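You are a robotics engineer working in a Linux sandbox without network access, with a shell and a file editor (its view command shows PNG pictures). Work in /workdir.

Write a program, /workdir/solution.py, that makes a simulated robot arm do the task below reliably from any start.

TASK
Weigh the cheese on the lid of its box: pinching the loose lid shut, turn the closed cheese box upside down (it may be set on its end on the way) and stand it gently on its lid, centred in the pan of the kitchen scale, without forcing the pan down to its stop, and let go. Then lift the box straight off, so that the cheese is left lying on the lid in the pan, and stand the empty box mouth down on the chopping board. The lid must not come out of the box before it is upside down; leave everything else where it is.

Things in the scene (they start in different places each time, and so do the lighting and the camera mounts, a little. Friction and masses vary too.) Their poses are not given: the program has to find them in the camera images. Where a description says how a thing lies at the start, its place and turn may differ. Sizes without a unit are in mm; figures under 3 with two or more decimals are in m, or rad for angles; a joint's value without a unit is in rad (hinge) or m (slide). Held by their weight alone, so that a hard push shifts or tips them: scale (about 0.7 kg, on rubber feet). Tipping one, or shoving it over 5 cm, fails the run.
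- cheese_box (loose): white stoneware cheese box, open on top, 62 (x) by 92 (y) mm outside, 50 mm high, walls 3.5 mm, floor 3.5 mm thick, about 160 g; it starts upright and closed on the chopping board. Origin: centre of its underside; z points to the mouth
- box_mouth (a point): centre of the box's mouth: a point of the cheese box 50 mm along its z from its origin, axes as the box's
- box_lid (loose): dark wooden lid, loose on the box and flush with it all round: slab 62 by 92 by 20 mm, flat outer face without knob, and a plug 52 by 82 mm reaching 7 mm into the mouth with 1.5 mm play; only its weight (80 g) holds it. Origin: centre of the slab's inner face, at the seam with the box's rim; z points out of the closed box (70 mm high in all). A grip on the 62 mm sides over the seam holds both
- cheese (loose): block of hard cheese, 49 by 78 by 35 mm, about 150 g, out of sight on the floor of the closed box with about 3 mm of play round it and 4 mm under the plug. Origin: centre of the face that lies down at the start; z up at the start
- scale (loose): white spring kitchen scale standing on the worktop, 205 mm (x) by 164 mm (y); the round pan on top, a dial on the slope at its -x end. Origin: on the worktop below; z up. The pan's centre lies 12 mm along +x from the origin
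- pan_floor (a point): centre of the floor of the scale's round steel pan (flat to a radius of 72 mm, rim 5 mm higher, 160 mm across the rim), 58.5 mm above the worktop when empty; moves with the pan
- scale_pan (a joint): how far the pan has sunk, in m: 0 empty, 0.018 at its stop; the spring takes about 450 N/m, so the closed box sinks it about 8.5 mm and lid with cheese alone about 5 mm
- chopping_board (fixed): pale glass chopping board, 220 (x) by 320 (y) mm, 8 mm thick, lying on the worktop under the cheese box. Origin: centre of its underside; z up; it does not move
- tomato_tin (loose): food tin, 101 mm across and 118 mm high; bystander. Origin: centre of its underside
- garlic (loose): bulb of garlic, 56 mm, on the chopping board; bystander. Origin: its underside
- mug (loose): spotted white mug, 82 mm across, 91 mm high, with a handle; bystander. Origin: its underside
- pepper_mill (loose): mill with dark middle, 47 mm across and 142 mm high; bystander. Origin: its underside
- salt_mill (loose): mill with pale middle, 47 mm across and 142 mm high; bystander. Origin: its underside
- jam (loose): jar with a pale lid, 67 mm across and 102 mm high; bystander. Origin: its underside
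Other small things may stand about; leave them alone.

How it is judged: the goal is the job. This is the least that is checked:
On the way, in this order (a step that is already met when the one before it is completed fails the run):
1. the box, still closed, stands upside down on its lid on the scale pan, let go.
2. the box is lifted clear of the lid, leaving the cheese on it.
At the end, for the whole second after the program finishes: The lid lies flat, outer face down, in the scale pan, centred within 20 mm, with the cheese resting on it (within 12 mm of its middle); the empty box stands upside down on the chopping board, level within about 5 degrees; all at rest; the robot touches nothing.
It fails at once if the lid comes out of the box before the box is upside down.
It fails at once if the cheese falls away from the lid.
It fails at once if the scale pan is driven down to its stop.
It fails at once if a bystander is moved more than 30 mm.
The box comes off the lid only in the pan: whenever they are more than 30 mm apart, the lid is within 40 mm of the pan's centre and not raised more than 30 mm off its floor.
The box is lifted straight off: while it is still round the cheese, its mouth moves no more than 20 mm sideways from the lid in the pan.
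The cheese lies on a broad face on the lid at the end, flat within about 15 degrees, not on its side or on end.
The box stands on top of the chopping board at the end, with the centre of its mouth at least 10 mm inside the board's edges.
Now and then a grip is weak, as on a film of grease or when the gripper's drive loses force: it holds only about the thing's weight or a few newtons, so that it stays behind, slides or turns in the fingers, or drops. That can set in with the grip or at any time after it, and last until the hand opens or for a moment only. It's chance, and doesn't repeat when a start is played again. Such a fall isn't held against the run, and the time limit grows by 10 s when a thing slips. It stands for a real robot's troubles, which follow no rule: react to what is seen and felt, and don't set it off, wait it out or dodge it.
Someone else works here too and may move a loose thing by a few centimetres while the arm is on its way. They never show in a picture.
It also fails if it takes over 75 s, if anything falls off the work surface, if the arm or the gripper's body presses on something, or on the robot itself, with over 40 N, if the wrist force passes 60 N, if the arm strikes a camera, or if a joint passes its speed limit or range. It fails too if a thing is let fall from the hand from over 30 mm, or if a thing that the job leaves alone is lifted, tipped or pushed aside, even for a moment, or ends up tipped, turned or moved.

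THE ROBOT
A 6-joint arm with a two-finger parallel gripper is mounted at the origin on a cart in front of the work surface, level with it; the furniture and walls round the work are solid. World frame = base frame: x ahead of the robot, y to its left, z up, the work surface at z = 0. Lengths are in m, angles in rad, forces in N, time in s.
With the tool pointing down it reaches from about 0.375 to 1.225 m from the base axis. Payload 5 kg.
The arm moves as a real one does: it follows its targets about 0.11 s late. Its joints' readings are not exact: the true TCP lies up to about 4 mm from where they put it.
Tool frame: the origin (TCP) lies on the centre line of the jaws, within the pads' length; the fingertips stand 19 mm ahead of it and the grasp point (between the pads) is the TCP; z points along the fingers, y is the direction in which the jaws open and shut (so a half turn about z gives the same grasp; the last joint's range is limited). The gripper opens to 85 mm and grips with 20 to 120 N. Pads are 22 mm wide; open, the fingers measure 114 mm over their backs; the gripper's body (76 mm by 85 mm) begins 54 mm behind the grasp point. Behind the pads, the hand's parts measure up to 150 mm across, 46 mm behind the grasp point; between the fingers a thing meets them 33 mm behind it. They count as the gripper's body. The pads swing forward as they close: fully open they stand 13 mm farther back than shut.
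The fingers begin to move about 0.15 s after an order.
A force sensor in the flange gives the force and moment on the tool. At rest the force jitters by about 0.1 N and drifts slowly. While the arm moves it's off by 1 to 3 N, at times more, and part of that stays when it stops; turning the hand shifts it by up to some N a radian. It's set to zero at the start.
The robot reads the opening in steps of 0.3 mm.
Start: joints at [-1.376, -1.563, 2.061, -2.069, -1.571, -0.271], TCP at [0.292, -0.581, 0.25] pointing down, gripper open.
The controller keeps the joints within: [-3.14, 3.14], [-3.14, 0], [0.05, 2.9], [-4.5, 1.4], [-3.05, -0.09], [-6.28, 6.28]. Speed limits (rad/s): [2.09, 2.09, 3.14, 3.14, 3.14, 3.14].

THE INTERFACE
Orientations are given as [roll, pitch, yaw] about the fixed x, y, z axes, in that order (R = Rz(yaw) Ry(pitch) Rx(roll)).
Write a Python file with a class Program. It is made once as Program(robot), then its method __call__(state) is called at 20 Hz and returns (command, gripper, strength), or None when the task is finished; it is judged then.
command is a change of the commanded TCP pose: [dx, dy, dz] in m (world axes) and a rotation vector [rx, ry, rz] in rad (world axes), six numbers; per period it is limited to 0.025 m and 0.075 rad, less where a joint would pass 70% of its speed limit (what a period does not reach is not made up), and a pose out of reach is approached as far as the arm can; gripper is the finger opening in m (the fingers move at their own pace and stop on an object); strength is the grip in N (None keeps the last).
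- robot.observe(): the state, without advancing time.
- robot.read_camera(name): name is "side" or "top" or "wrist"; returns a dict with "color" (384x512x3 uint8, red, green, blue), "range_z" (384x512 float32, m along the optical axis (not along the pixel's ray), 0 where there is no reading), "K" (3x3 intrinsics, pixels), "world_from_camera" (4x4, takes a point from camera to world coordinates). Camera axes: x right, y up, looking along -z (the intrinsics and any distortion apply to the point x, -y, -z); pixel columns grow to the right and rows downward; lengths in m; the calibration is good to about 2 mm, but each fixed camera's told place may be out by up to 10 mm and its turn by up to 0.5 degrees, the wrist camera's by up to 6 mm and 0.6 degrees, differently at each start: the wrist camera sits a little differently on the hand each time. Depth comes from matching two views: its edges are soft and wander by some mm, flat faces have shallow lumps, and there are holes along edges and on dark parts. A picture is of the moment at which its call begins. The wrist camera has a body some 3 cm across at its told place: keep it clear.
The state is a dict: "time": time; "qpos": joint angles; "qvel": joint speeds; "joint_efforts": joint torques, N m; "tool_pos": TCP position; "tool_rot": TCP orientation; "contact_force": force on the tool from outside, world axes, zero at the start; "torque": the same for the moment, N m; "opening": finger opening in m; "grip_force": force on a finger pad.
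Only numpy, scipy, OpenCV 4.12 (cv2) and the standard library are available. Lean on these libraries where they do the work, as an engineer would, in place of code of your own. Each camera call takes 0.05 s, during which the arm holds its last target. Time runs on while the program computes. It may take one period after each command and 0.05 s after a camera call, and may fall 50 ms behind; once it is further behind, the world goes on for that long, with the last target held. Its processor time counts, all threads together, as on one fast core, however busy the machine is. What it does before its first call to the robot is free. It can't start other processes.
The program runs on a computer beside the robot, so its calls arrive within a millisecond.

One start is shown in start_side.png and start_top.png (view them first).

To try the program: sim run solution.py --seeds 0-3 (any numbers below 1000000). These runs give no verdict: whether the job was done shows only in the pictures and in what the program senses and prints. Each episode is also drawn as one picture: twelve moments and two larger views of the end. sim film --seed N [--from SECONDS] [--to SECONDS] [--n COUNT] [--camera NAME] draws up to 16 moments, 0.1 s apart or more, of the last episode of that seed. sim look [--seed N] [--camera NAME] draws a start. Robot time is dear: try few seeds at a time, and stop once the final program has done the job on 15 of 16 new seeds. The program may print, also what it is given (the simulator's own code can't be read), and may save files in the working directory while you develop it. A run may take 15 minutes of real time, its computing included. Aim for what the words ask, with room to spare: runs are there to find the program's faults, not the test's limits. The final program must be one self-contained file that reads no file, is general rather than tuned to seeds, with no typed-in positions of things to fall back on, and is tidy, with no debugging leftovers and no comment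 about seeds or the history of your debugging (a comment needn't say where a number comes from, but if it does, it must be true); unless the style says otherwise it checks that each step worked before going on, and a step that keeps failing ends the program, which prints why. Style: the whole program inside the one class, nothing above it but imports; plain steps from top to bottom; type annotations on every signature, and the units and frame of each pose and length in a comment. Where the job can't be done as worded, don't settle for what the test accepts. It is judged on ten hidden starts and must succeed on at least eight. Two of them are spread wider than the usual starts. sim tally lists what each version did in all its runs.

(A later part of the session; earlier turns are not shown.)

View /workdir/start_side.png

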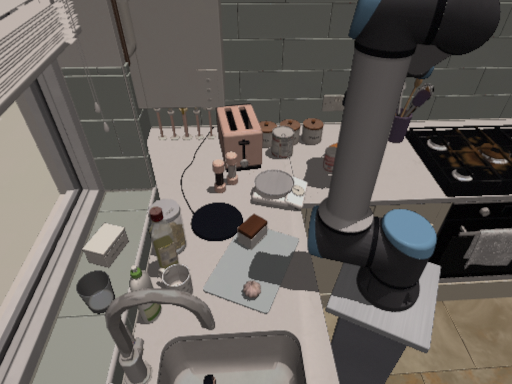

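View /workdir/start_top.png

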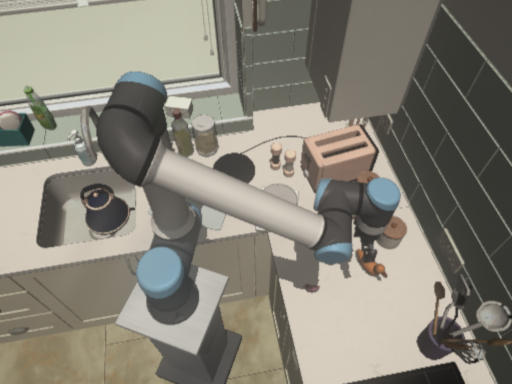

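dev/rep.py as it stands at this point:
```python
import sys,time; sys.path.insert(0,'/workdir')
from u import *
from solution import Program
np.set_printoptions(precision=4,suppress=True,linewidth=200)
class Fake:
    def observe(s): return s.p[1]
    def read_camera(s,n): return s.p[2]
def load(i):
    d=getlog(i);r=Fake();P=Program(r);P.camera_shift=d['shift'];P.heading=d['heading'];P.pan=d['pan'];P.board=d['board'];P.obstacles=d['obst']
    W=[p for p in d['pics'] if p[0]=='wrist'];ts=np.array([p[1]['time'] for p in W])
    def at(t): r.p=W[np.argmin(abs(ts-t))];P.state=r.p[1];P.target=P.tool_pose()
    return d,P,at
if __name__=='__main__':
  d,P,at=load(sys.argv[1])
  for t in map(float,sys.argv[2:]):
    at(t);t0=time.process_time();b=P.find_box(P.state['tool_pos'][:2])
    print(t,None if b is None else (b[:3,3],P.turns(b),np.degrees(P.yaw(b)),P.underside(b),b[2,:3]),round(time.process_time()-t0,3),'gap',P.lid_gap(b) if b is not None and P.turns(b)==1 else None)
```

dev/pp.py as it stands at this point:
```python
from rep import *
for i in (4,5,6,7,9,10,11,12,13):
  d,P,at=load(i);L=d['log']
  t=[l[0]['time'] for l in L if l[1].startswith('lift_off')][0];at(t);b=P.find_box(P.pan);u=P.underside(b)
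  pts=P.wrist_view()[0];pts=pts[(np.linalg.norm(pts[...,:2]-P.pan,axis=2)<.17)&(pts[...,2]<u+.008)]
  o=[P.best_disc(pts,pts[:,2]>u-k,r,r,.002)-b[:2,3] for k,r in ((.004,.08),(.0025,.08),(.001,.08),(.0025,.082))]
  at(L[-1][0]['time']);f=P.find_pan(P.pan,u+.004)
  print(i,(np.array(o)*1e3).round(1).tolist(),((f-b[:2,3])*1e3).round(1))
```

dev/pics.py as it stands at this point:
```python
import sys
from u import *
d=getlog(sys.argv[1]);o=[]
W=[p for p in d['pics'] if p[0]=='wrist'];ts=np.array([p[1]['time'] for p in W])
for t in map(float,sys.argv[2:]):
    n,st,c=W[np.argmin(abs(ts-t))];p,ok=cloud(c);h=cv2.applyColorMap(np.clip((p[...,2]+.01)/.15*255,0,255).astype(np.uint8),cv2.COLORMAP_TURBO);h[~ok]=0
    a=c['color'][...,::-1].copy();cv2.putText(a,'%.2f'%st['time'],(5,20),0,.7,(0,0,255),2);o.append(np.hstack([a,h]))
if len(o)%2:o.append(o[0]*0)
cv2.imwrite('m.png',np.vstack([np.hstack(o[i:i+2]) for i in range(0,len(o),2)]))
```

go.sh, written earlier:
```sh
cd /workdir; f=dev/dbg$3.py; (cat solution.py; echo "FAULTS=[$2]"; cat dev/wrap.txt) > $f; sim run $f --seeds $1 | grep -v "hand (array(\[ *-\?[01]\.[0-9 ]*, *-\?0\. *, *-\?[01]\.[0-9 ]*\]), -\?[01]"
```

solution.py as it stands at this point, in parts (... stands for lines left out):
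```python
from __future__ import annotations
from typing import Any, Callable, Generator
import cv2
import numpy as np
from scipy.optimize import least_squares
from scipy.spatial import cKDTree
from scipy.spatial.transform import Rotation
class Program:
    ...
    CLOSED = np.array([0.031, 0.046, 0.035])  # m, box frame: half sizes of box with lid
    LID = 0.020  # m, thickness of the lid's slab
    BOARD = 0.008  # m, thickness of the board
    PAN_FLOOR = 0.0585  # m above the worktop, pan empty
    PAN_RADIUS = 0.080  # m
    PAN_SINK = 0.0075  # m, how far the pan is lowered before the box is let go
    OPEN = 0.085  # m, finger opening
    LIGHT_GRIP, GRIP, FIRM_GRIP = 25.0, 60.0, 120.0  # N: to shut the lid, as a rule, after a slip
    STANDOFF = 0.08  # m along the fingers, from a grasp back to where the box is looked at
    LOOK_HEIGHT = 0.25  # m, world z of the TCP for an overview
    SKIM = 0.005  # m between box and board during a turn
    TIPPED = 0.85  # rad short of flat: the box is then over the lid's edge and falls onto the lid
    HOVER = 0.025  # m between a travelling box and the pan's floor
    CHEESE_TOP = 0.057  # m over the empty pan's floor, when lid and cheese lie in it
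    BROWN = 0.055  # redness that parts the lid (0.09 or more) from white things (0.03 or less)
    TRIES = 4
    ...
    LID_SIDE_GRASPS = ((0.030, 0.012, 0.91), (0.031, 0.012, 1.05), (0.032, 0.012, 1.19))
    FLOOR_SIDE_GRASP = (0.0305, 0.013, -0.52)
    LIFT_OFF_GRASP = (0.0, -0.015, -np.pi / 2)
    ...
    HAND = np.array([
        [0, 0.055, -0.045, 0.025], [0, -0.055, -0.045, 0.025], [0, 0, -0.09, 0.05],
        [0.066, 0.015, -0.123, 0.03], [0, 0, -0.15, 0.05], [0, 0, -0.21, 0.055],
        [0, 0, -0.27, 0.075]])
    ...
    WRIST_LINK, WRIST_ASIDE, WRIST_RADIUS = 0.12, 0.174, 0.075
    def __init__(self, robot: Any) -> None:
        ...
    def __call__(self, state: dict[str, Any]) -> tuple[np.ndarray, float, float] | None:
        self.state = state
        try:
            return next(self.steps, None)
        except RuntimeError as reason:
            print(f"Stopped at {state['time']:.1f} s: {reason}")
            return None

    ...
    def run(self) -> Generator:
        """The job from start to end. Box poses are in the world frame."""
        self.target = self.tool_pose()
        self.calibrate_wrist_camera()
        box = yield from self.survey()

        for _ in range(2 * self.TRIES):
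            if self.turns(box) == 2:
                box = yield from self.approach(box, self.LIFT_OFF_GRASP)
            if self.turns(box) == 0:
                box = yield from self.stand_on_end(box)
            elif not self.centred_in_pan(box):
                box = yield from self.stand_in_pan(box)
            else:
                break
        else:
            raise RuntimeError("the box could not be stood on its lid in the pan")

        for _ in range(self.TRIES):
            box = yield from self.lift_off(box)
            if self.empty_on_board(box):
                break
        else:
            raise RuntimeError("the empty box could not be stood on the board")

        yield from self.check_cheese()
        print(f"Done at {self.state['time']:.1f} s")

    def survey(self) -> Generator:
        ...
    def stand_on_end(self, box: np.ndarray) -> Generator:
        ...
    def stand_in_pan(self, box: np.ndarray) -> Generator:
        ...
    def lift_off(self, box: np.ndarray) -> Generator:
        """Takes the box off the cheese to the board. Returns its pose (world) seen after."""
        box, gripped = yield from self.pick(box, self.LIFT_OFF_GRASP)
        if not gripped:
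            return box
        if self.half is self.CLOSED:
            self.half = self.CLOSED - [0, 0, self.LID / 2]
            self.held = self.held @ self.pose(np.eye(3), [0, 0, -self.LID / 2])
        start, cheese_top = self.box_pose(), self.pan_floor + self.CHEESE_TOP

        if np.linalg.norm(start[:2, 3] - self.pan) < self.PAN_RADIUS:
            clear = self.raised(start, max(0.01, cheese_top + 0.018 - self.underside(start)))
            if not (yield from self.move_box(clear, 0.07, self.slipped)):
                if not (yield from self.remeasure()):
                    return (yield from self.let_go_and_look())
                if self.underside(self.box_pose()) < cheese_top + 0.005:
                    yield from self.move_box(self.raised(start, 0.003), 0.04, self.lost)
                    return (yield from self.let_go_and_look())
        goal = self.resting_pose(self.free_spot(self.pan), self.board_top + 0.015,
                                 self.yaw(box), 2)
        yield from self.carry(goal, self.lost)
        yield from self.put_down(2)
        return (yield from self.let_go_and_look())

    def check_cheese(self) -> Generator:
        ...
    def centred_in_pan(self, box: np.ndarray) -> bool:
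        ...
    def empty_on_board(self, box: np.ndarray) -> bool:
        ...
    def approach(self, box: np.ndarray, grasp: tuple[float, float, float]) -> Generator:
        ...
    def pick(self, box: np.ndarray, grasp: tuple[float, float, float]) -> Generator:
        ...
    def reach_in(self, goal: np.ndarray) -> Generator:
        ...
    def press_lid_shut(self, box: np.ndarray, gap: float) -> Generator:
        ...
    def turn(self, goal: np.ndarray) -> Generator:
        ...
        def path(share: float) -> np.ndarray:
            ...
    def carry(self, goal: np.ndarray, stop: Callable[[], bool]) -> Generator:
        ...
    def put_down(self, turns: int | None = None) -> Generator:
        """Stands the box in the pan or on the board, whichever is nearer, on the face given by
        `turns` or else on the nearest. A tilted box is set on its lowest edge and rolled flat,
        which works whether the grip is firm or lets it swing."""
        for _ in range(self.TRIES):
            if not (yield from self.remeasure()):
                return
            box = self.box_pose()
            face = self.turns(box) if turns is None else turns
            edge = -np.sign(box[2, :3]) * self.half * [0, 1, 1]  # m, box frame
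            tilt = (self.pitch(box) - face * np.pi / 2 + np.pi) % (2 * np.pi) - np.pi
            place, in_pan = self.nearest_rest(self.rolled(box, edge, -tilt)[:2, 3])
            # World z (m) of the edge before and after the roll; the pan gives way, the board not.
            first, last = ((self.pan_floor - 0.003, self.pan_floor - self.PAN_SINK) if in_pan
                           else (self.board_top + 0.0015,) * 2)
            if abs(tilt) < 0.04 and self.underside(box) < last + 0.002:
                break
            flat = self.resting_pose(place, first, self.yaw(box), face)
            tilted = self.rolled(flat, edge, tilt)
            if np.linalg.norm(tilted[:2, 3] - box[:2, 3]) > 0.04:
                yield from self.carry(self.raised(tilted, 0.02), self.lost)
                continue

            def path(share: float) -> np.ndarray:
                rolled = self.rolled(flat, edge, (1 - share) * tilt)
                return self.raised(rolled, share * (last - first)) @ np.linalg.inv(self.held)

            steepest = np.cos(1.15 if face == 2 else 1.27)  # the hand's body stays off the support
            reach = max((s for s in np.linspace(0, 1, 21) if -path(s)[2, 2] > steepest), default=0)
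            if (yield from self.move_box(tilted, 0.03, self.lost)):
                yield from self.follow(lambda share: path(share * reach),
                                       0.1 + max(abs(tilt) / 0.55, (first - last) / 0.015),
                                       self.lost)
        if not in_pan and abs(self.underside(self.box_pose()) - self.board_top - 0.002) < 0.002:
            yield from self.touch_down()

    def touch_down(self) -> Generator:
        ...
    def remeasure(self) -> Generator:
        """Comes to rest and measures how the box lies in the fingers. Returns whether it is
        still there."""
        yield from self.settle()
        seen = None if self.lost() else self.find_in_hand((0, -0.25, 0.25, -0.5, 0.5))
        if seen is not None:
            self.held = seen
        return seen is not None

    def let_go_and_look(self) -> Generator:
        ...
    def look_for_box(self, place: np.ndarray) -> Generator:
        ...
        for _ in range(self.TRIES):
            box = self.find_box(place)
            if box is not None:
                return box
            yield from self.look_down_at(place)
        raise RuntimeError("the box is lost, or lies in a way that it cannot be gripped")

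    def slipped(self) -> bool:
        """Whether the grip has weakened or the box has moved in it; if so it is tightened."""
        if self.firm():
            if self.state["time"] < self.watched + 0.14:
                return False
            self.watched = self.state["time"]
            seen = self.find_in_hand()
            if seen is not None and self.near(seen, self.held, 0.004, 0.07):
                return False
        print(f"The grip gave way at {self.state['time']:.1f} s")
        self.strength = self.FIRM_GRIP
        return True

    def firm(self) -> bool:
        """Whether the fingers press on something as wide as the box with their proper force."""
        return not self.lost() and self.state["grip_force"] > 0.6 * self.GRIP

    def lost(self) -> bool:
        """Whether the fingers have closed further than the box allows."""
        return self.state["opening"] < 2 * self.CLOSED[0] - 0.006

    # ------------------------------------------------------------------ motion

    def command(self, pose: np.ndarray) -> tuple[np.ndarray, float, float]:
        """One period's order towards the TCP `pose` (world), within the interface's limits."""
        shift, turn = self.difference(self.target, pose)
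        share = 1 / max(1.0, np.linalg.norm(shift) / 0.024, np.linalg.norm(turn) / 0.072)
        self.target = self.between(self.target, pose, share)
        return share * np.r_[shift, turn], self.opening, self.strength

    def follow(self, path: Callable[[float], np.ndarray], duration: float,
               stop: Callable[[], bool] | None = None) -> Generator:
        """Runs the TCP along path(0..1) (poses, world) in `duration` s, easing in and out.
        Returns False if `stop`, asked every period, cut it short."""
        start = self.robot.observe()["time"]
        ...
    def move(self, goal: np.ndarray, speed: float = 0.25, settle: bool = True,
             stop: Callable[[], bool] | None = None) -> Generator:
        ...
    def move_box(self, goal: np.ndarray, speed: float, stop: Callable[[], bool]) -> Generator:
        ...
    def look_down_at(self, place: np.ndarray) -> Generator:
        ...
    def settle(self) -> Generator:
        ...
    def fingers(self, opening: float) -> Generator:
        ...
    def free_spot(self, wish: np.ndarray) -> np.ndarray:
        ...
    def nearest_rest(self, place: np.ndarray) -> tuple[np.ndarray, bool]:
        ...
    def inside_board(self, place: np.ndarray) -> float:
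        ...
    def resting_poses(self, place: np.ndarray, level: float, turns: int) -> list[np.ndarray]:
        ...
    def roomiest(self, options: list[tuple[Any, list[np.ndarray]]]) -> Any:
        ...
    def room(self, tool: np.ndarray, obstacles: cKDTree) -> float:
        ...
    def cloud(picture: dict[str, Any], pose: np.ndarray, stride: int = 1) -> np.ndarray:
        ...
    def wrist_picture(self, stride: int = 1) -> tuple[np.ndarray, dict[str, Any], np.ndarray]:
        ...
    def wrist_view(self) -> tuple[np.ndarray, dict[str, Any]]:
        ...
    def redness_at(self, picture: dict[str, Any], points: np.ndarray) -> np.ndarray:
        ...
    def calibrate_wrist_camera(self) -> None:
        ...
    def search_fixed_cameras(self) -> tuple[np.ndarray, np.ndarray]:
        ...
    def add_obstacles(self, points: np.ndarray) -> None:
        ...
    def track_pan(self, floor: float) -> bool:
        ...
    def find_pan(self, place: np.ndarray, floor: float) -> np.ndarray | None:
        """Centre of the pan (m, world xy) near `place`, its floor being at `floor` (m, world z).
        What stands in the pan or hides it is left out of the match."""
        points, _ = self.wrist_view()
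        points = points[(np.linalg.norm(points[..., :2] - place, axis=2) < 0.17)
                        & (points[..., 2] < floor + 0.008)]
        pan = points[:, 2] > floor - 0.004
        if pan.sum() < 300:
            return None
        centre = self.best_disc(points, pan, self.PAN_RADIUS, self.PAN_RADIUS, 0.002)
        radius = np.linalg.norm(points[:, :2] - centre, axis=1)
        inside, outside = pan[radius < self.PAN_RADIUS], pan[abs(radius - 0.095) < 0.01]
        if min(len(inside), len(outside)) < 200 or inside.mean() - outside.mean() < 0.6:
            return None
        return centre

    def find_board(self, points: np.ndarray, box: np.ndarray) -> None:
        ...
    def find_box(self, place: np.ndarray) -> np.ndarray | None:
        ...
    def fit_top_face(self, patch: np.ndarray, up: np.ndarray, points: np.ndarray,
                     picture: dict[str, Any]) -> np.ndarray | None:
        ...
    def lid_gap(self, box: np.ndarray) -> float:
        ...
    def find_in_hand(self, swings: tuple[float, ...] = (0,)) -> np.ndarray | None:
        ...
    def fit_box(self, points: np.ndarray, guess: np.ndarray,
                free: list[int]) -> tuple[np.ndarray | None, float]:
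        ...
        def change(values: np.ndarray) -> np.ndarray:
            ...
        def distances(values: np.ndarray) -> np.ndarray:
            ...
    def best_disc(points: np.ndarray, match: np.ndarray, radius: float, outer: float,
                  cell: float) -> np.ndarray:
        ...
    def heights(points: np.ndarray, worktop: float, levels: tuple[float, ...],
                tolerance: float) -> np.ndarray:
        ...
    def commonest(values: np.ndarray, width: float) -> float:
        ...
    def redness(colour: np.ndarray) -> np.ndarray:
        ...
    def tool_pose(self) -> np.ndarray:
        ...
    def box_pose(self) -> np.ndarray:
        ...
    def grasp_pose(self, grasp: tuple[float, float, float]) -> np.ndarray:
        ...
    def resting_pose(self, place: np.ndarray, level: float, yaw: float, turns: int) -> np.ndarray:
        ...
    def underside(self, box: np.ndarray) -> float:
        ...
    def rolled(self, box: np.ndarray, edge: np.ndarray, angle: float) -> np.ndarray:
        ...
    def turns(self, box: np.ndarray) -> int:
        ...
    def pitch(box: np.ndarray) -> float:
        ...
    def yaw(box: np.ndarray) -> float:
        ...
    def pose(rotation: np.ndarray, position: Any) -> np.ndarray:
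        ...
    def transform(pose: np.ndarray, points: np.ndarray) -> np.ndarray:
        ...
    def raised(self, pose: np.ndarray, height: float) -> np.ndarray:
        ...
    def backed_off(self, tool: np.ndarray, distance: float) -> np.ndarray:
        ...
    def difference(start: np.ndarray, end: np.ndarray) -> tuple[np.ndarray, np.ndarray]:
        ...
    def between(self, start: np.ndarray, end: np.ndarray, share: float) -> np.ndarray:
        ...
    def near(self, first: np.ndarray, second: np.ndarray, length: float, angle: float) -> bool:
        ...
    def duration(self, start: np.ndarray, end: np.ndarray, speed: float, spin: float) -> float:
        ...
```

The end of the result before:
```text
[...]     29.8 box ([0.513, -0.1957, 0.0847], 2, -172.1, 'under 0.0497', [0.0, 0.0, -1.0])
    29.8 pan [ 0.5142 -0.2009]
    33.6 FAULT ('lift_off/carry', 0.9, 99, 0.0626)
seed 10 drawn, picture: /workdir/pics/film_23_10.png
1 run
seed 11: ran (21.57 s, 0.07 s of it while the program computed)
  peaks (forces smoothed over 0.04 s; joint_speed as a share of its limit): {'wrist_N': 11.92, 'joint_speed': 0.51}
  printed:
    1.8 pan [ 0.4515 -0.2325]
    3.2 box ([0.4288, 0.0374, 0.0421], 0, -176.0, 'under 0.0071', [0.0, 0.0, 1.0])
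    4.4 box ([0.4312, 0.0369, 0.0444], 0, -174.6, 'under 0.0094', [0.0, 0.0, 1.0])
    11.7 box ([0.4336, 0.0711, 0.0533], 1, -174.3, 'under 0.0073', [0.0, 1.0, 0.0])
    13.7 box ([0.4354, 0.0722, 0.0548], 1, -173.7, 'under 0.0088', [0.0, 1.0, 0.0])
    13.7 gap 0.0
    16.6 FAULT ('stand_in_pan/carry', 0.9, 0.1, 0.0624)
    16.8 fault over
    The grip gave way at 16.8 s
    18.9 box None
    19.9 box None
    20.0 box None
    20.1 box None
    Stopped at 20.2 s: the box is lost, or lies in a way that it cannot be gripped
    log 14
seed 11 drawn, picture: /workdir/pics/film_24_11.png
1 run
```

```bash
cd /workdir; sim film --seed 11 --from 16.6 --to 20 --n 6 --camera wrist; sim film --seed 10 --from 12 --to 18 --n 9 --camera wrist; ls -t pics | head -3
```

```text
picture: /workdir/pics/part_2_11.png
picture: /workdir/pics/part_3_10.png
part_3_10.png
part_2_11.png
film_24_11.png
```

View /workdir/pics/part_2_11.png

View /workdir/pics/film_23_10.png

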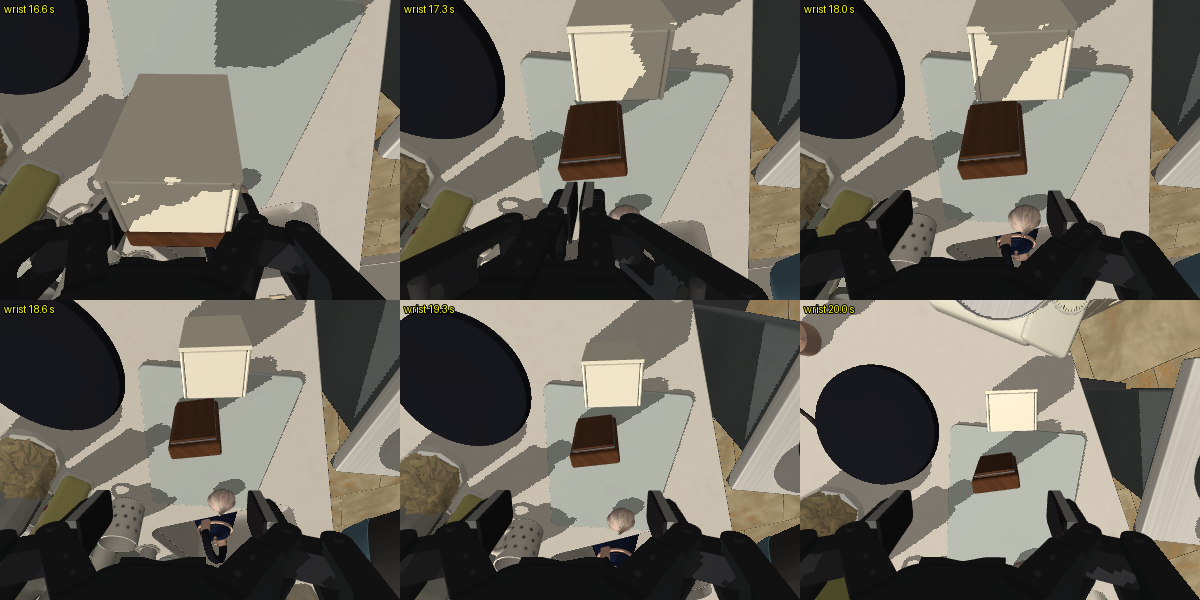

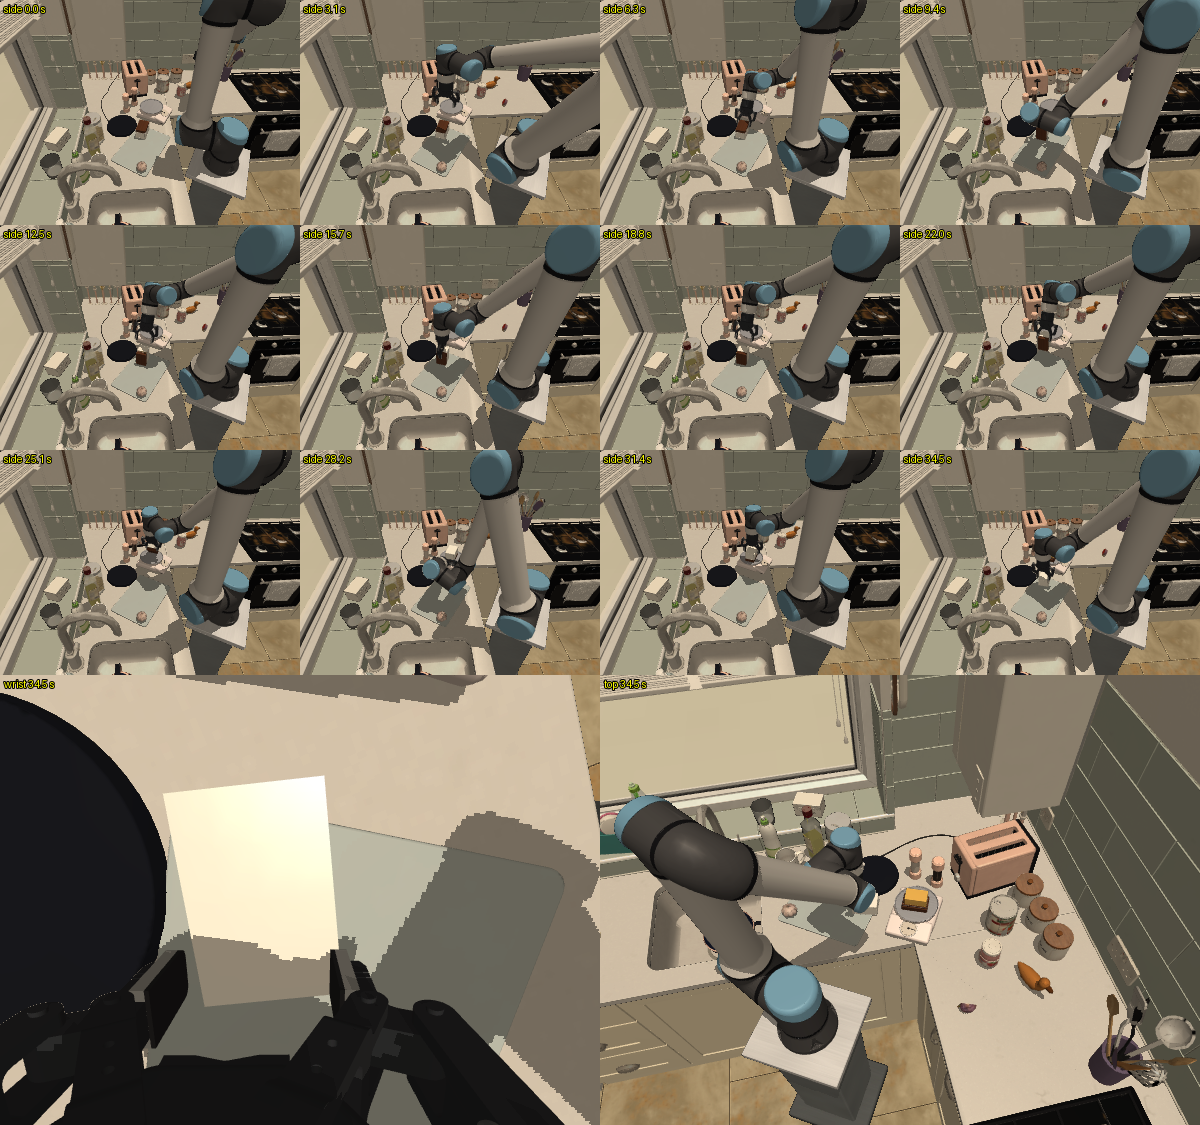

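```bash
cd /workdir/dev; cat > pp.py <<'E'
from rep import *
from scipy.optimize import least_squares
for i in (4,5,6,7,9,10,11,12,13):
  d,P,at=load(i);L=d['log']
  def est(u,top=.008):
    pts=P.wrist_view()[0];pts=pts[(np.linalg.norm(pts[...,:2]-P.pan,axis=2)<.17)&(pts[...,2]<u+top)]
    return [P.best_disc(pts,pts[:,2]>u-k,r,r,c) for k,r,c in ((.004,.08,.002),(.003,.078,.002),(.003,.08,.0015),(.003,.082,.002))]
  at(L[-1][0]['time']);f=np.array(est(.054))
  t=[l[0]['time'] for l in L if l[1].startswith('stand_in_pan/turn')][0];at(t);h=np.array(est(.0585))
  print(i,((h-f)*1e3).round(1).tolist(),((f-f[0])*1e3).round(1).tolist())
E
python3 pp.py; python3 pics.py 12 25.7 42.5
```

View /workdir/dev/m.png

```text
4 [[-1.0, 0.1], [-3.0, 0.1], [-0.5, -1.4], [-1.0, 2.1]] [[0.0, 0.0], [0.0, -2.0], [0.2, 0.3], [0.0, 0.0]]
5 [[-0.2, -2.3], [-2.2, -0.3], [-0.2, -0.8], [-0.2, 1.7]] [[0.0, 0.0], [0.0, -2.0], [-0.3, -0.8], [0.0, 0.0]]
6 [[-2.1, -1.0], [-6.1, 3.0], [-1.6, -0.5], [-0.1, 1.0]] [[0.0, 0.0], [0.0, -2.0], [-0.3, -0.3], [0.0, 0.0]]
7 [[1.7, -2.1], [-2.3, 1.9], [0.7, -0.6], [-0.3, -0.1]] [[0.0, 0.0], [0.0, -2.0], [1.2, -1.3], [2.0, 0.0]]
9 [[-2.4, -2.4], [-2.4, -2.4], [-0.4, -2.4], [-2.4, -0.4]] [[0.0, 0.0], [0.0, -2.0], [-0.8, 0.3], [0.0, 2.0]]
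10 [[-0.1, -2.1], [-2.1, -0.1], [1.4, -2.6], [-0.1, -0.1]] [[0.0, 0.0], [0.0, -2.0], [-0.2, 0.3], [0.0, 2.0]]
11 [[1.7, -1.7], [-0.3, -3.7], [1.2, -0.7], [1.7, 0.3]] [[0.0, 0.0], [0.0, -2.0], [-0.3, -1.3], [0.0, 0.0]]
12 [[-6.1, 4.8], [-6.1, 2.8], [-4.6, 1.8], [-4.1, 2.8]] [[0.0, 0.0], [-2.0, 0.0], [-0.8, 0.7], [0.0, 2.0]]
13 [[-2.0, -0.1], [-4.0, -0.1], [-1.5, -0.6], [0.0, -0.1]] [[0.0, 0.0], [0.0, -2.0], [-0.3, -0.3], [0.0, 0.0]]
```

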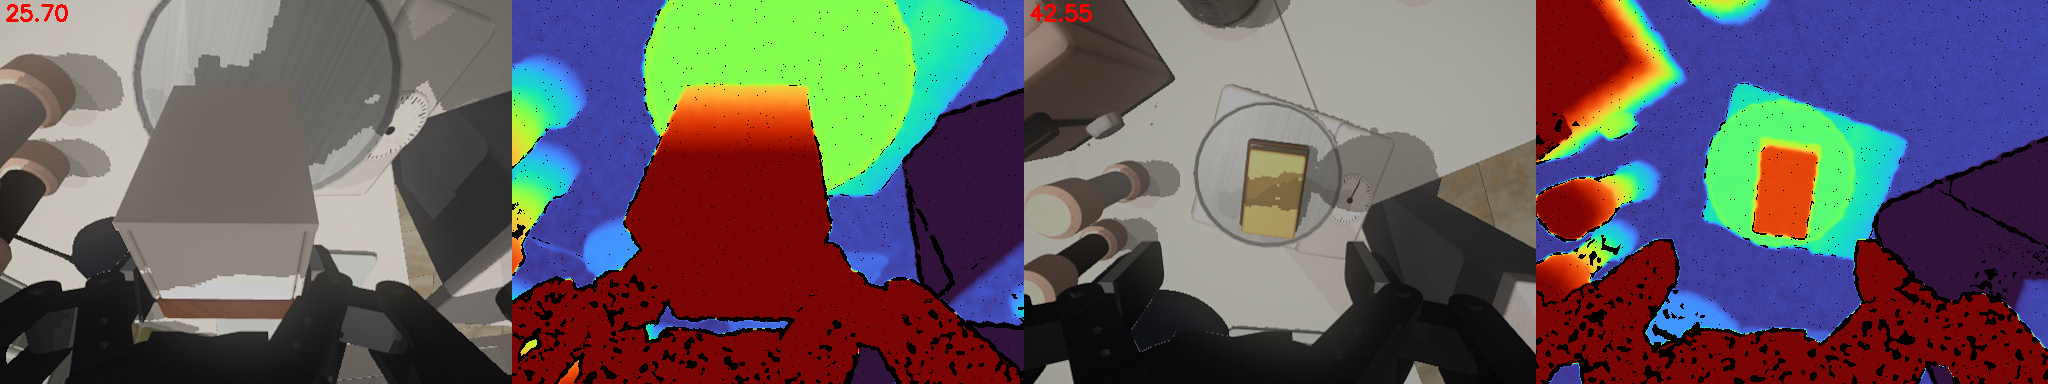

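```bash
cd /workdir; python3 - <<'E'
s=open('solution.py').read()
def rep(a,b):
    global s
    assert a in s,a
    s=s.replace(a,b)
def block(a,b,new):
    global s
    i=s.index(a);j=s.index(b,i);s=s[:i]+new+s[j:]
rep("pan = points[:, 2] > floor - 0.004","pan = points[:, 2] > floor - 0.003")
rep("        centre = self.best_disc(points, pan, self.PAN_RADIUS, self.PAN_RADIUS, 0.002)","        edge = self.PAN_RADIUS + 0.001  # m, as it shows in the blurred depth\n        centre = self.best_disc(points, pan, edge, edge, 0.0015)")
block("    def slipped(","    # ------------------------------------------------------------------ motion",'''    def slipped(self) -> bool:
        """Whether the grip has weakened or the box has moved in it; if so it is tightened."""
        if self.firm() and not self.shifted(0.004, 0.07):
            return False
        print(f"The grip gave way at {self.state['time']:.1f} s")
        self.strength = self.FIRM_GRIP
        return True

    def sliding(self) -> bool:
        """Whether the box has moved so far in the grip, firm or weak, that the move is unsafe."""
        return self.empty_handed() or self.shifted(0.008, 0.2)

    def shifted(self, length: float, angle: float) -> bool:
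        """Whether the camera, asked at about 7 Hz, shows the box moved in the hand by over
        `length` (m) or `angle` (rad)."""
        if self.state["time"] < self.watched + 0.14:
            return False
        self.watched = self.state["time"]
        seen = self.find_in_hand()
        return seen is None or not self.near(seen, self.held, length, angle)

    def firm(self) -> bool:
        """Whether the fingers press on the box with their proper force."""
        return not self.empty_handed() and self.state["grip_force"] > 0.6 * self.GRIP

    def empty_handed(self) -> bool:
        """Whether the fingers have closed further than the box allows."""
        return self.state["opening"] < 2 * self.CLOSED[0] - 0.006

''')
rep("seen = None if self.lost() else","seen = None if self.empty_handed() else")
s=s.replace("self.lost)","self.sliding)")
rep('''        which works whether the grip is firm or lets it swing."""
        for _ in range(self.TRIES):''','''        which works whether the grip is firm or lets it swing."""
        for _ in range(2 * self.TRIES):''')
rep('''            if (yield from self.move_box(tilted, 0.03, self.sliding)):
                yield from self.follow(lambda share: path(share * reach),
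                                       0.1 + max(abs(tilt) / 0.55, (first - last) / 0.015),
                                       self.sliding)
''','''            duration = 0.1 + max(abs(tilt) / 0.55, (first - last) / 0.015)
            if ((yield from self.move_box(tilted, 0.03, self.sliding))
                    and (yield from self.follow(lambda share: path(share * reach), duration,
                                                self.sliding))
                    and reach < 1):
                break
''')
open('solution.py','w').write(s)
s=open('dev/wrap.txt').read()
rep("!='slipped'","!='shifted'")
open('dev/wrap.txt','w').write(s)
E
sh dev/go.sh 10-10 "('stand_in_pan/turn',0.5,99,0.06215),('lift_off/carry',0.7,99,0.0626)"; sh dev/go.sh 11-11 "('stand_in_pan/put_down/follow',0.3,99,0.0622),('lift_off/move_box',0.35,99,0.0626)"
```

```text
seed 10: ran (48.33 s, 0.08 s of it while the program computed)
  peaks (forces smoothed over 0.04 s; joint_speed as a share of its limit): {'wrist_N': 12.74, 'joint_speed': 0.47}
  printed:
    1.9 pan [ 0.5145 -0.1986]
    3.3 box ([0.4775, 0.0103, 0.0422], 0, -170.1, 'under 0.0072', [0.0, 0.0, 1.0])
    4.5 box ([0.4782, 0.0096, 0.0437], 0, -169.6, 'under 0.0087', [0.0, 0.0, 1.0])
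    12.1 box ([0.4678, 0.0168, 0.0529], 1, -172.0, 'under 0.0069', [0.0, 1.0, 0.0])
    14.0 box ([0.4693, 0.0189, 0.0542], 1, -172.2, 'under 0.0082', [0.0, 1.0, 0.0])
    14.0 gap -0.2
    18.0 pan [ 0.513  -0.1979]
    18.6 FAULT ('stand_in_pan/turn', 0.5, 99, 0.06215)
    The grip gave way at 18.8 s
    19.2 hand (array([-15.8,   0. ,  18.3]), 59.7) open 0.0620 grip 0 pitch 180 under 0.0718
    19.6 hand (array([ 2.5,  0. , -3.5]), -0.5) open 0.0620 grip 0 pitch 179 under 0.0674
    19.8 hand (array([  1. ,   0. , -10.7]), -5.0) open 0.0620 grip 0 pitch 175 under 0.0660
    20.0 hand (array([  8.1,   0. , -12.6]), -1.4) open 0.0620 grip 0 pitch 178 under 0.0708
    20.4 hand (array([ 3.2,  0. , -4.7]), -0.2) open 0.0620 grip 0 pitch 178 under 0.0664
    20.6 hand (array([ 6.7,  0. , -9.8]), -0.1) open 0.0620 grip 0 pitch 178 under 0.0667
    20.8 hand (array([ 10.5,   0. , -13.6]), 0.4) open 0.0620 grip 0 pitch 179 under 0.0708
    21.2 hand (array([ 2.9,  0. , -4.4]), -0.0) open 0.0620 grip 0 pitch 179 under 0.0667
    21.4 hand (array([ 7.9,  0. , -9.3]), 0.2) open 0.0620 grip 0 pitch 179 under 0.0668
    21.6 hand (array([ 10. ,   0. , -13.4]), -0.1) open 0.0620 grip 0 pitch 179 under 0.0707
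    22.0 hand (array([ 4.8,  0. , -4. ]), 0.8) open 0.0620 grip 0 pitch 179 under 0.0667
    22.1 hand (array([ 8. ,  0. , -8.8]), 1.0) open 0.0620 grip 0 pitch 180 under 0.0668
    22.4 hand (array([-45.9,   0. , -21.4]), -4.1) open 0.0620 grip 0 pitch 174 under 0.0751
    22.5 hand (array([6.9, 0. , 0.6]), 0.1) open 0.0620 grip 0 pitch 175 under 0.0758
    22.6 hand (array([8. , 0. , 3.7]), -0.1) open 0.0620 grip 0 pitch 174 under 0.0790
    22.9 hand (array([25.4,  0. , 10.9]), -1.5) open 0.0620 grip 0 pitch 173 under 0.0708
    23.1 hand (array([12.1,  0. ,  1.2]), 0.9) open 0.0620 grip 0 pitch 174 under 0.0703
    23.1 hand (array([12.5,  0. ,  1.1]), 0.8) open 0.0620 grip 0 pitch 174 under 0.0702
    23.2 hand (array([13.4,  0. ,  1.6]), 1.6) open 0.0620 grip 0 pitch 175 under 0.0697
    23.4 hand (array([13.2,  0. ,  1.2]), 1.7) open 0.0620 grip 0 pitch 175 under 0.0700
    23.6 hand (array([3.7, 0. , 0.8]), 3.7) open 0.0620 grip 0 pitch 179 under 0.0673
    23.8 hand (array([-12.4,   0. ,  -8.1]), -1.1) open 0.0620 grip 0 pitch 174 under 0.0663
    23.8 fault over
    25.2 box ([0.5039, -0.1438, 0.0451], 0, -167.3, 'under 0.0060', [0.0, -0.09, 1.0])
    25.2 option 1 room 0.049
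    26.2 box None
    27.9 box ([0.5034, -0.1444, 0.045], 0, -166.6, 'under 0.0060', [-0.0, -0.09, 1.0])
    29.0 box None
    30.6 box ([0.5029, -0.1447, 0.045], 0, -165.5, 'under 0.0057', [-0.01, -0.09, 1.0])
    31.8 box None
    33.4 box ([0.5002, -0.1463, 0.0449], 0, -165.6, 'under 0.0057', [0.0, -0.09, 1.0])
    34.5 box None
    36.0 box ([0.5033, -0.1444, 0.0451], 0, -167.3, 'under 0.0059', [-0.0, -0.09, 1.0])
    37.1 box None
    38.8 box ([0.5004, -0.1449, 0.045], 0, -168.1, 'under 0.0059', [-0.01, -0.09, 1.0])
    39.9 box None
    41.5 box ([0.5017, -0.1453, 0.0449], 0, -166.4, 'under 0.0057', [0.0, -0.09, 1.0])
    42.6 box None
    44.2 box ([0.5026, -0.1441, 0.0451], 0, -167.2, 'under 0.0059', [-0.0, -0.09, 1.0])
    45.3 box None
    46.9 box ([0.5049, -0.1446, 0.0449], 0, -166.6, 'under 0.0057', [0.0, -0.09, 1.0])
    Stopped at 46.9 s: the box does not stay shut and in place
    log 15
seed 10 drawn, picture: /workdir/pics/film_25_10.png
1 run
seed 11: stopped at 36.32 s: the force at the wrist passed 60 N (36.32 s)
  peaks (forces smoothed over 0.04 s; joint_speed as a share of its limit): {'wrist_N': 60.18, 'joint_speed': 0.56}
  printed:
    1.8 pan [ 0.4513 -0.2327]
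    3.2 box ([0.4288, 0.0374, 0.0421], 0, -176.0, 'under 0.0071', [0.0, 0.0, 1.0])
    4.4 box ([0.4312, 0.0369, 0.0444], 0, -174.6, 'under 0.0094', [0.0, 0.0, 1.0])
    11.8 box ([0.4331, 0.0711, 0.0533], 1, -174.2, 'under 0.0073', [-0.0, 1.0, 0.0])
    13.8 box ([0.434, 0.072, 0.0548], 1, -173.6, 'under 0.0088', [0.0, 1.0, 0.0])
    13.8 gap -0.2
    18.1 pan [ 0.4525 -0.2332]
    20.4 FAULT ('stand_in_pan/put_down/follow', 0.3, 99, 0.0622)
    20.8 hand (array([-8.8,  0. ,  6.5]), 7.8) open 0.0623 grip 0 pitch 162 under 0.0462
    21.2 hand (array([-4.4,  0. ,  7.8]), 3.3) open 0.0623 grip 0 pitch 158 under 0.0451
    21.4 hand (array([-0.5,  0. ,  2. ]), 0.0) open 0.0623 grip 0 pitch 158 under 0.0492
    21.6 hand (array([-1.8,  0. ,  7.1]), -0.1) open 0.0623 grip 0 pitch 157 under 0.0477
    21.8 hand (array([-2.5,  0. , 10. ]), -0.0) open 0.0623 grip 0 pitch 158 under 0.0449
    22.1 hand (array([-1.5,  0. , 10. ]), -0.7) open 0.0623 grip 0 pitch 158 under 0.0451
    22.4 hand (array([-1.7,  0. ,  7.1]), -0.1) open 0.0623 grip 0 pitch 158 under 0.0478
    22.6 hand (array([-2.4,  0. , 10. ]), -0.2) open 0.0623 grip 0 pitch 158 under 0.0449
    22.9 hand (array([-1.4,  0. , 10.2]), -0.9) open 0.0623 grip 0 pitch 158 under 0.0450
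    23.3 hand (array([-1.8,  0. ,  6.9]), -0.2) open 0.0623 grip 0 pitch 158 under 0.0479
    23.4 hand (array([-2.5,  0. , 10.1]), -0.2) open 0.0623 grip 0 pitch 159 under 0.0448
    23.8 hand (array([-1.6,  0. , 10.1]), -1.1) open 0.0623 grip 0 pitch 158 under 0.0449
    24.1 hand (array([-2.1,  0. ,  7.1]), 0.0) open 0.0623 grip 0 pitch 158 under 0.0478
    24.3 hand (array([-2.9,  0. , 10.1]), -0.0) open 0.0623 grip 0 pitch 159 under 0.0447
    24.6 hand (array([-2. ,  0. , 10.1]), -0.9) open 0.0623 grip 0 pitch 158 under 0.0449
    25.0 hand (array([-2.2,  0. ,  7. ]), 0.1) open 0.0623 grip 0 pitch 158 under 0.0478
    25.1 hand (array([-3.1,  0. , 10.1]), -0.0) open 0.0623 grip 0 pitch 159 under 0.0447
    25.4 hand (array([-2.2,  0. , 10.2]), -0.9) open 0.0623 grip 0 pitch 158 under 0.0447
    25.9 hand (array([-2.3,  0. ,  6.9]), 0.2) open 0.0623 grip 0 pitch 158 under 0.0479
    26.0 hand (array([-3.4,  0. , 10. ]), -0.0) open 0.0623 grip 0 pitch 158 under 0.0447
    26.2 hand (array([-3.1,  0. , 10.1]), -0.1) open 0.0623 grip 0 pitch 158 under 0.0448
    26.6 hand (array([-2.3,  0. ,  7. ]), -0.0) open 0.0623 grip 0 pitch 158 under 0.0478
    26.8 hand (array([-3.4,  0. ,  9.9]), -0.2) open 0.0623 grip 0 pitch 158 under 0.0447
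    26.8 fault over
    28.2 box ([0.4539, -0.2538, 0.0942], 2, -173.2, 'under 0.0442', [0.01, 0.37, -0.93])
    29.8 box ([0.4544, -0.2529, 0.0972], 2, -174.0, 'under 0.0467', [0.02, 0.38, -0.92])
    29.8 pan [ 0.453  -0.2308]
    31.4 box ([0.4537, -0.254, 0.0945], 2, -173.4, 'under 0.0443', [0.01, 0.38, -0.93])
    34.8 pan [ 0.4546 -0.2397]
seed 11 drawn, picture: /workdir/pics/film_26_11.png
1 run
```

```bash
cd /workdir/dev; python3 pics.py 15 18.8 19.2 25.2 27.9; cd ..; sim film --seed 11 --from 20.3 --to 21.8 --n 6 --camera top; sim film --seed 11 --from 27.5 --to 36 --n 6 --camera wrist
```

View /workdir/dev/m.png

View /workdir/pics/part_5_11.png

```text
picture: /workdir/pics/part_4_11.png
picture: /workdir/pics/part_5_11.png
```

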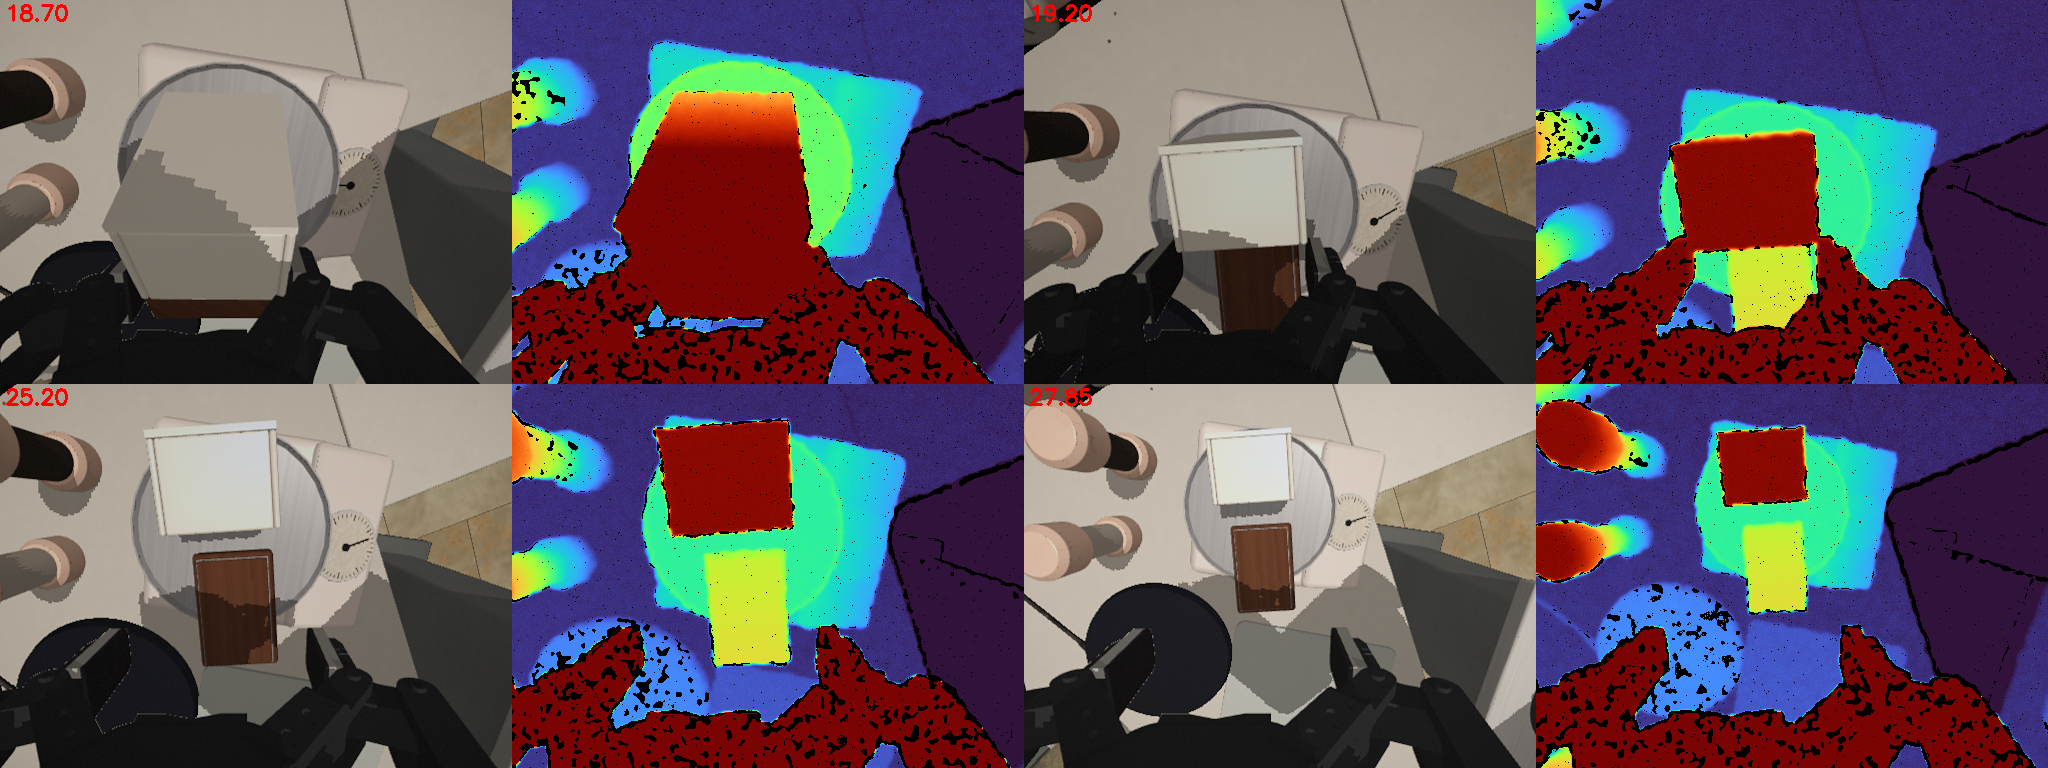

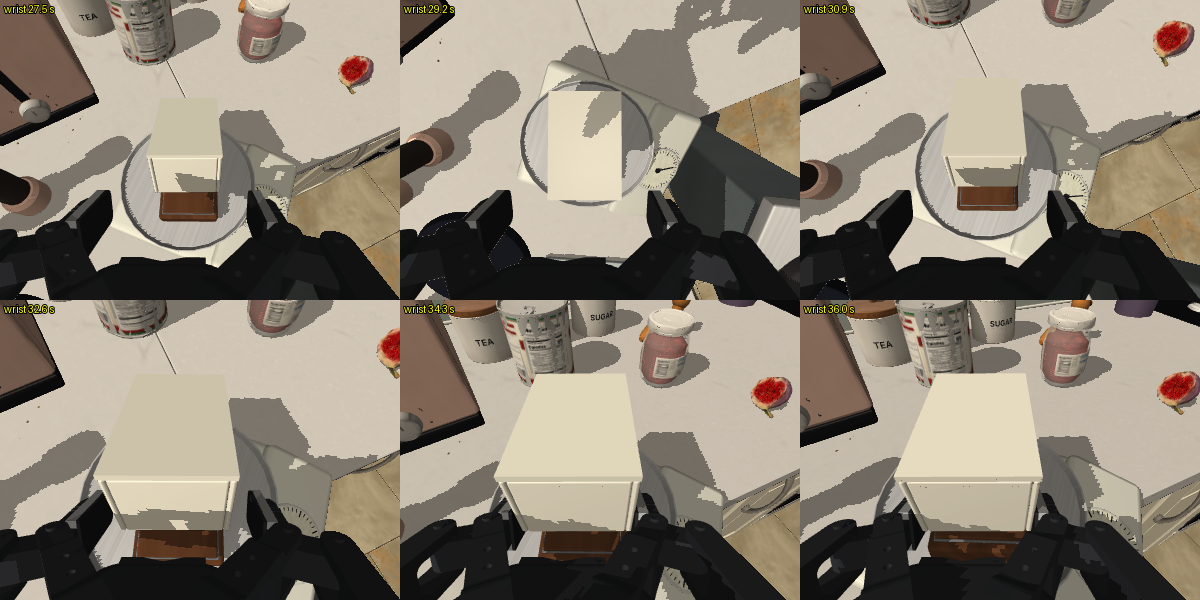

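```bash
cd /workdir; python3 - <<'E'
s=open('solution.py').read()
def rep(a,b):
    global s
    assert a in s,a
    s=s.replace(a,b)
rep('''        try:
            return next''','''        try:
            if np.linalg.norm(state["contact_force"]) > 50:
                raise RuntimeError("the hand ran into something")
            return next''')
rep('''            if self.turns(box) == 2:
                box = yield from self.approach''','''            if abs(box[2, 1:3]).max() < np.cos(0.2):
                raise RuntimeError("the box lies askew, so its lid cannot be pinched shut")
            if self.turns(box) == 2:
                box = yield from self.approach''')
open('solution.py','w').write(s)
E
sh dev/go.sh 10-10 "('stand_in_pan/turn',0.4,99,0.06200),('lift_off/carry',0.7,0.3,0.0626)"; sh dev/go.sh 11-11 "('stand_on_end/move_box',0,0.5,0.0622),('stand_in_pan/put_down/follow',0.3,99,0.0620),('lift_off/move_box',0.35,0.25,0.0626)"
```

```text
seed 10: ran (41.74 s, 0.09 s of it while the program computed)
  peaks (forces smoothed over 0.04 s; joint_speed as a share of its limit): {'wrist_N': 12.74, 'joint_speed': 0.47}
  printed:
    1.9 pan [ 0.5145 -0.1986]
    3.3 box ([0.4775, 0.0103, 0.0422], 0, -170.1, 'under 0.0072', [0.0, 0.0, 1.0])
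    4.5 box ([0.4782, 0.0096, 0.0437], 0, -169.6, 'under 0.0087', [0.0, 0.0, 1.0])
    12.1 box ([0.4678, 0.0168, 0.0529], 1, -172.0, 'under 0.0069', [0.0, 1.0, 0.0])
    14.0 box ([0.4693, 0.0189, 0.0542], 1, -172.2, 'under 0.0082', [0.0, 1.0, 0.0])
    14.0 gap -0.2
    18.0 pan [ 0.513  -0.1979]
    18.5 FAULT ('stand_in_pan/turn', 0.4, 99, 0.062)
    The grip gave way at 18.7 s
    19.1 hand (array([-24.5,   0. ,  19.9]), -42.9) open 0.0620 grip 1 pitch 73 under 0.0543
    19.4 hand (array([-0. ,  0. ,  2.5]), 0.0) open 0.0620 grip 0 pitch 73 under 0.0520
    19.5 hand (array([-2.9,  0. ,  4.3]), -1.5) open 0.0620 grip 0 pitch 71 under 0.0501
    19.6 hand (array([-4.6,  0. ,  4.9]), -4.3) open 0.0620 grip 1 pitch 69 under 0.0488
    19.8 hand (array([-5. ,  0. ,  5.1]), -5.4) open 0.0620 grip 1 pitch 69 under 0.0478
    19.9 hand (array([-5.3,  0. ,  4.8]), -6.1) open 0.0620 grip 1 pitch 73 under 0.0458
    20.1 hand (array([-5.3,  0. ,  2.7]), -5.0) open 0.0620 grip 1 pitch 80 under 0.0458
    20.2 hand (array([1.6, 0. , 4.9]), 4.6) open 0.0620 grip 0 pitch 94 under 0.0444
    20.6 fault over
    22.1 box ([0.5118, -0.1869, 0.0951], 1, -171.0, 'under 0.0491', [0.0, 1.0, 0.0])
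    23.3 box ([0.5124, -0.1851, 0.0968], 1, -171.7, 'under 0.0508', [0.0, 1.0, 0.0])
    23.3 gap -0.7
    26.2 pan [ 0.5133 -0.1971]
    31.5 box ([0.5131, -0.1964, 0.0833], 2, -171.8, 'under 0.0483', [0.0, 0.0, -1.0])
    33.0 box ([0.5123, -0.1947, 0.0847], 2, -171.9, 'under 0.0497', [0.0, 0.0, -1.0])
    33.0 pan [ 0.5146 -0.1979]
    36.8 FAULT ('lift_off/carry', 0.7, 0.3, 0.0626)
    37.1 hand (array([ -3.2,   0. , -16.8]), 0.4) open 0.0626 grip 0 pitch -180 under 0.1492
    37.1 fault over
    39.0 box ([0.4843, 0.007, 0.0321], 2, 179.2, 'under 0.0071', [0.0, 0.0, -1.0])
    Done at 40.3 s
    log 16
seed 10 drawn, picture: /workdir/pics/film_27_10.png
1 run
seed 11: ran (52.33 s, 0.07 s of it while the program computed)
  peaks (forces smoothed over 0.04 s; joint_speed as a share of its limit): {'wrist_N': 34.3, 'joint_speed': 0.53}
  printed:
    1.8 pan [ 0.4513 -0.2327]
    3.2 box ([0.4288, 0.0374, 0.0421], 0, -176.0, 'under 0.0071', [0.0, 0.0, 1.0])
    4.4 box ([0.4312, 0.0369, 0.0444], 0, -174.6, 'under 0.0094', [0.0, 0.0, 1.0])
    6.5 FAULT ('stand_on_end/move_box', 0, 0.5, 0.0622)
    The grip gave way at 6.7 s
    6.9 hand (array([3.6, 0. , 3.2]), 0.1) open 0.0623 grip 0 pitch 0 under 0.0091
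    6.9 fault over
    8.6 box ([0.4305, 0.0359, 0.0443], 0, -174.5, 'under 0.0093', [0.0, 0.0, 1.0])
    The grip gave way at 10.8 s
    11.0 hand (array([1.5, 0. , 2. ]), -0.5) open 0.0620 grip 6 pitch 0 under 0.0091
    13.3 box ([0.4292, 0.036, 0.0444], 0, -174.3, 'under 0.0094', [0.0, 0.0, 1.0])
    20.6 box ([0.433, 0.0722, 0.0533], 1, -173.9, 'under 0.0073', [0.0, 1.0, 0.0])
    22.6 box ([0.4339, 0.0727, 0.0549], 1, -173.2, 'under 0.0089', [0.0, 1.0, 0.0])
    22.6 gap 1.0
    26.9 pan [ 0.4528 -0.2332]
    29.1 FAULT ('stand_in_pan/put_down/follow', 0.3, 99, 0.062)
    30.4 hand (array([-1. ,  0. ,  0.1]), -2.0) open 0.0620 grip 6 pitch 177 under 0.0477
    30.5 hand (array([1.4, 0. , 0.5]), -4.5) open 0.0620 grip 1 pitch 175 under 0.0476
    30.8 hand (array([1.9, 0. , 0.6]), -5.0) open 0.0620 grip 2 pitch 175 under 0.0477
    31.1 hand (array([-4.7,  0. ,  1.6]), 0.0) open 0.0620 grip 0 pitch 175 under 0.0496
    31.3 hand (array([-5.5,  0. ,  2.2]), -0.8) open 0.0620 grip 1 pitch 177 under 0.0459
    31.4 hand (array([-2. ,  0. ,  1.7]), -3.1) open 0.0620 grip 1 pitch 177 under 0.0454
    31.9 hand (array([2. , 0. , 1.2]), -5.1) open 0.0620 grip 2 pitch 175 under 0.0475
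    32.2 fault over
    33.6 box ([0.4522, -0.2369, 0.0866], 2, -174.4, 'under 0.0472', [0.0, 0.1, -1.0])
    35.4 box ([0.4514, -0.2353, 0.0888], 2, -174.2, 'under 0.0493', [0.01, 0.09, -1.0])
    35.4 pan [ 0.4524 -0.2333]
    37.8 FAULT ('lift_off/move_box', 0.35, 0.25, 0.0626)
    The grip gave way at 38.0 s
    38.0 fault over
    40.1 box ([0.452, -0.2365, 0.0985], 2, -174.0, 'under 0.0689', [0.01, 0.09, -1.0])
    40.9 box ([0.4523, -0.237, 0.0987], 2, -174.1, 'under 0.0690', [0.02, 0.09, -1.0])
    44.4 hand (array([0.9, 0. , 4.1]), -0.1) open 0.0609 grip 73 pitch 176 under 0.1283
    44.5 hand (array([0.8, 0. , 4.2]), -0.1) open 0.0609 grip 73 pitch 177 under 0.1283
    44.7 hand (array([0.8, 0. , 4.2]), -0.0) open 0.0609 grip 73 pitch 178 under 0.1283
    44.9 hand (array([0.7, 0. , 4.2]), -0.2) open 0.0609 grip 74 pitch 178 under 0.1283
    45.0 hand (array([0.9, 0. , 4.2]), -0.1) open 0.0609 grip 74 pitch 179 under 0.1283
    45.1 hand (array([0.9, 0. , 4.2]), -0.0) open 0.0609 grip 74 pitch 180 under 0.1284
    45.3 hand (array([0.8, 0. , 4.2]), -0.0) open 0.0609 grip 74 pitch 180 under 0.1284
    45.5 hand (array([0.8, 0. , 4.2]), -0.1) open 0.0609 grip 74 pitch 180 under 0.1266
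    45.6 hand (array([0.8, 0. , 4.2]), -0.2) open 0.0609 grip 74 pitch 180 under 0.1043
    45.8 hand (array([0.8, 0. , 4.2]), -0.1) open 0.0609 grip 74 pitch 180 under 0.0687
    45.9 hand (array([0.8, 0. , 4.2]), -0.0) open 0.0609 grip 74 pitch 180 under 0.0349
    46.0 hand (array([1. , 0. , 4.2]), -0.2) open 0.0609 grip 74 pitch 180 under 0.0180
    46.4 hand (array([0.9, 0. , 4.2]), -0.1) open 0.0609 grip 74 pitch 180 under 0.0179
    49.0 box ([0.4339, 0.0691, 0.0327], 2, -174.1, 'under 0.0077', [0.0, 0.0, -1.0])
    Done at 50.9 s
    log 17
seed 11 drawn, picture: /workdir/pics/film_28_11.png
1 run
```

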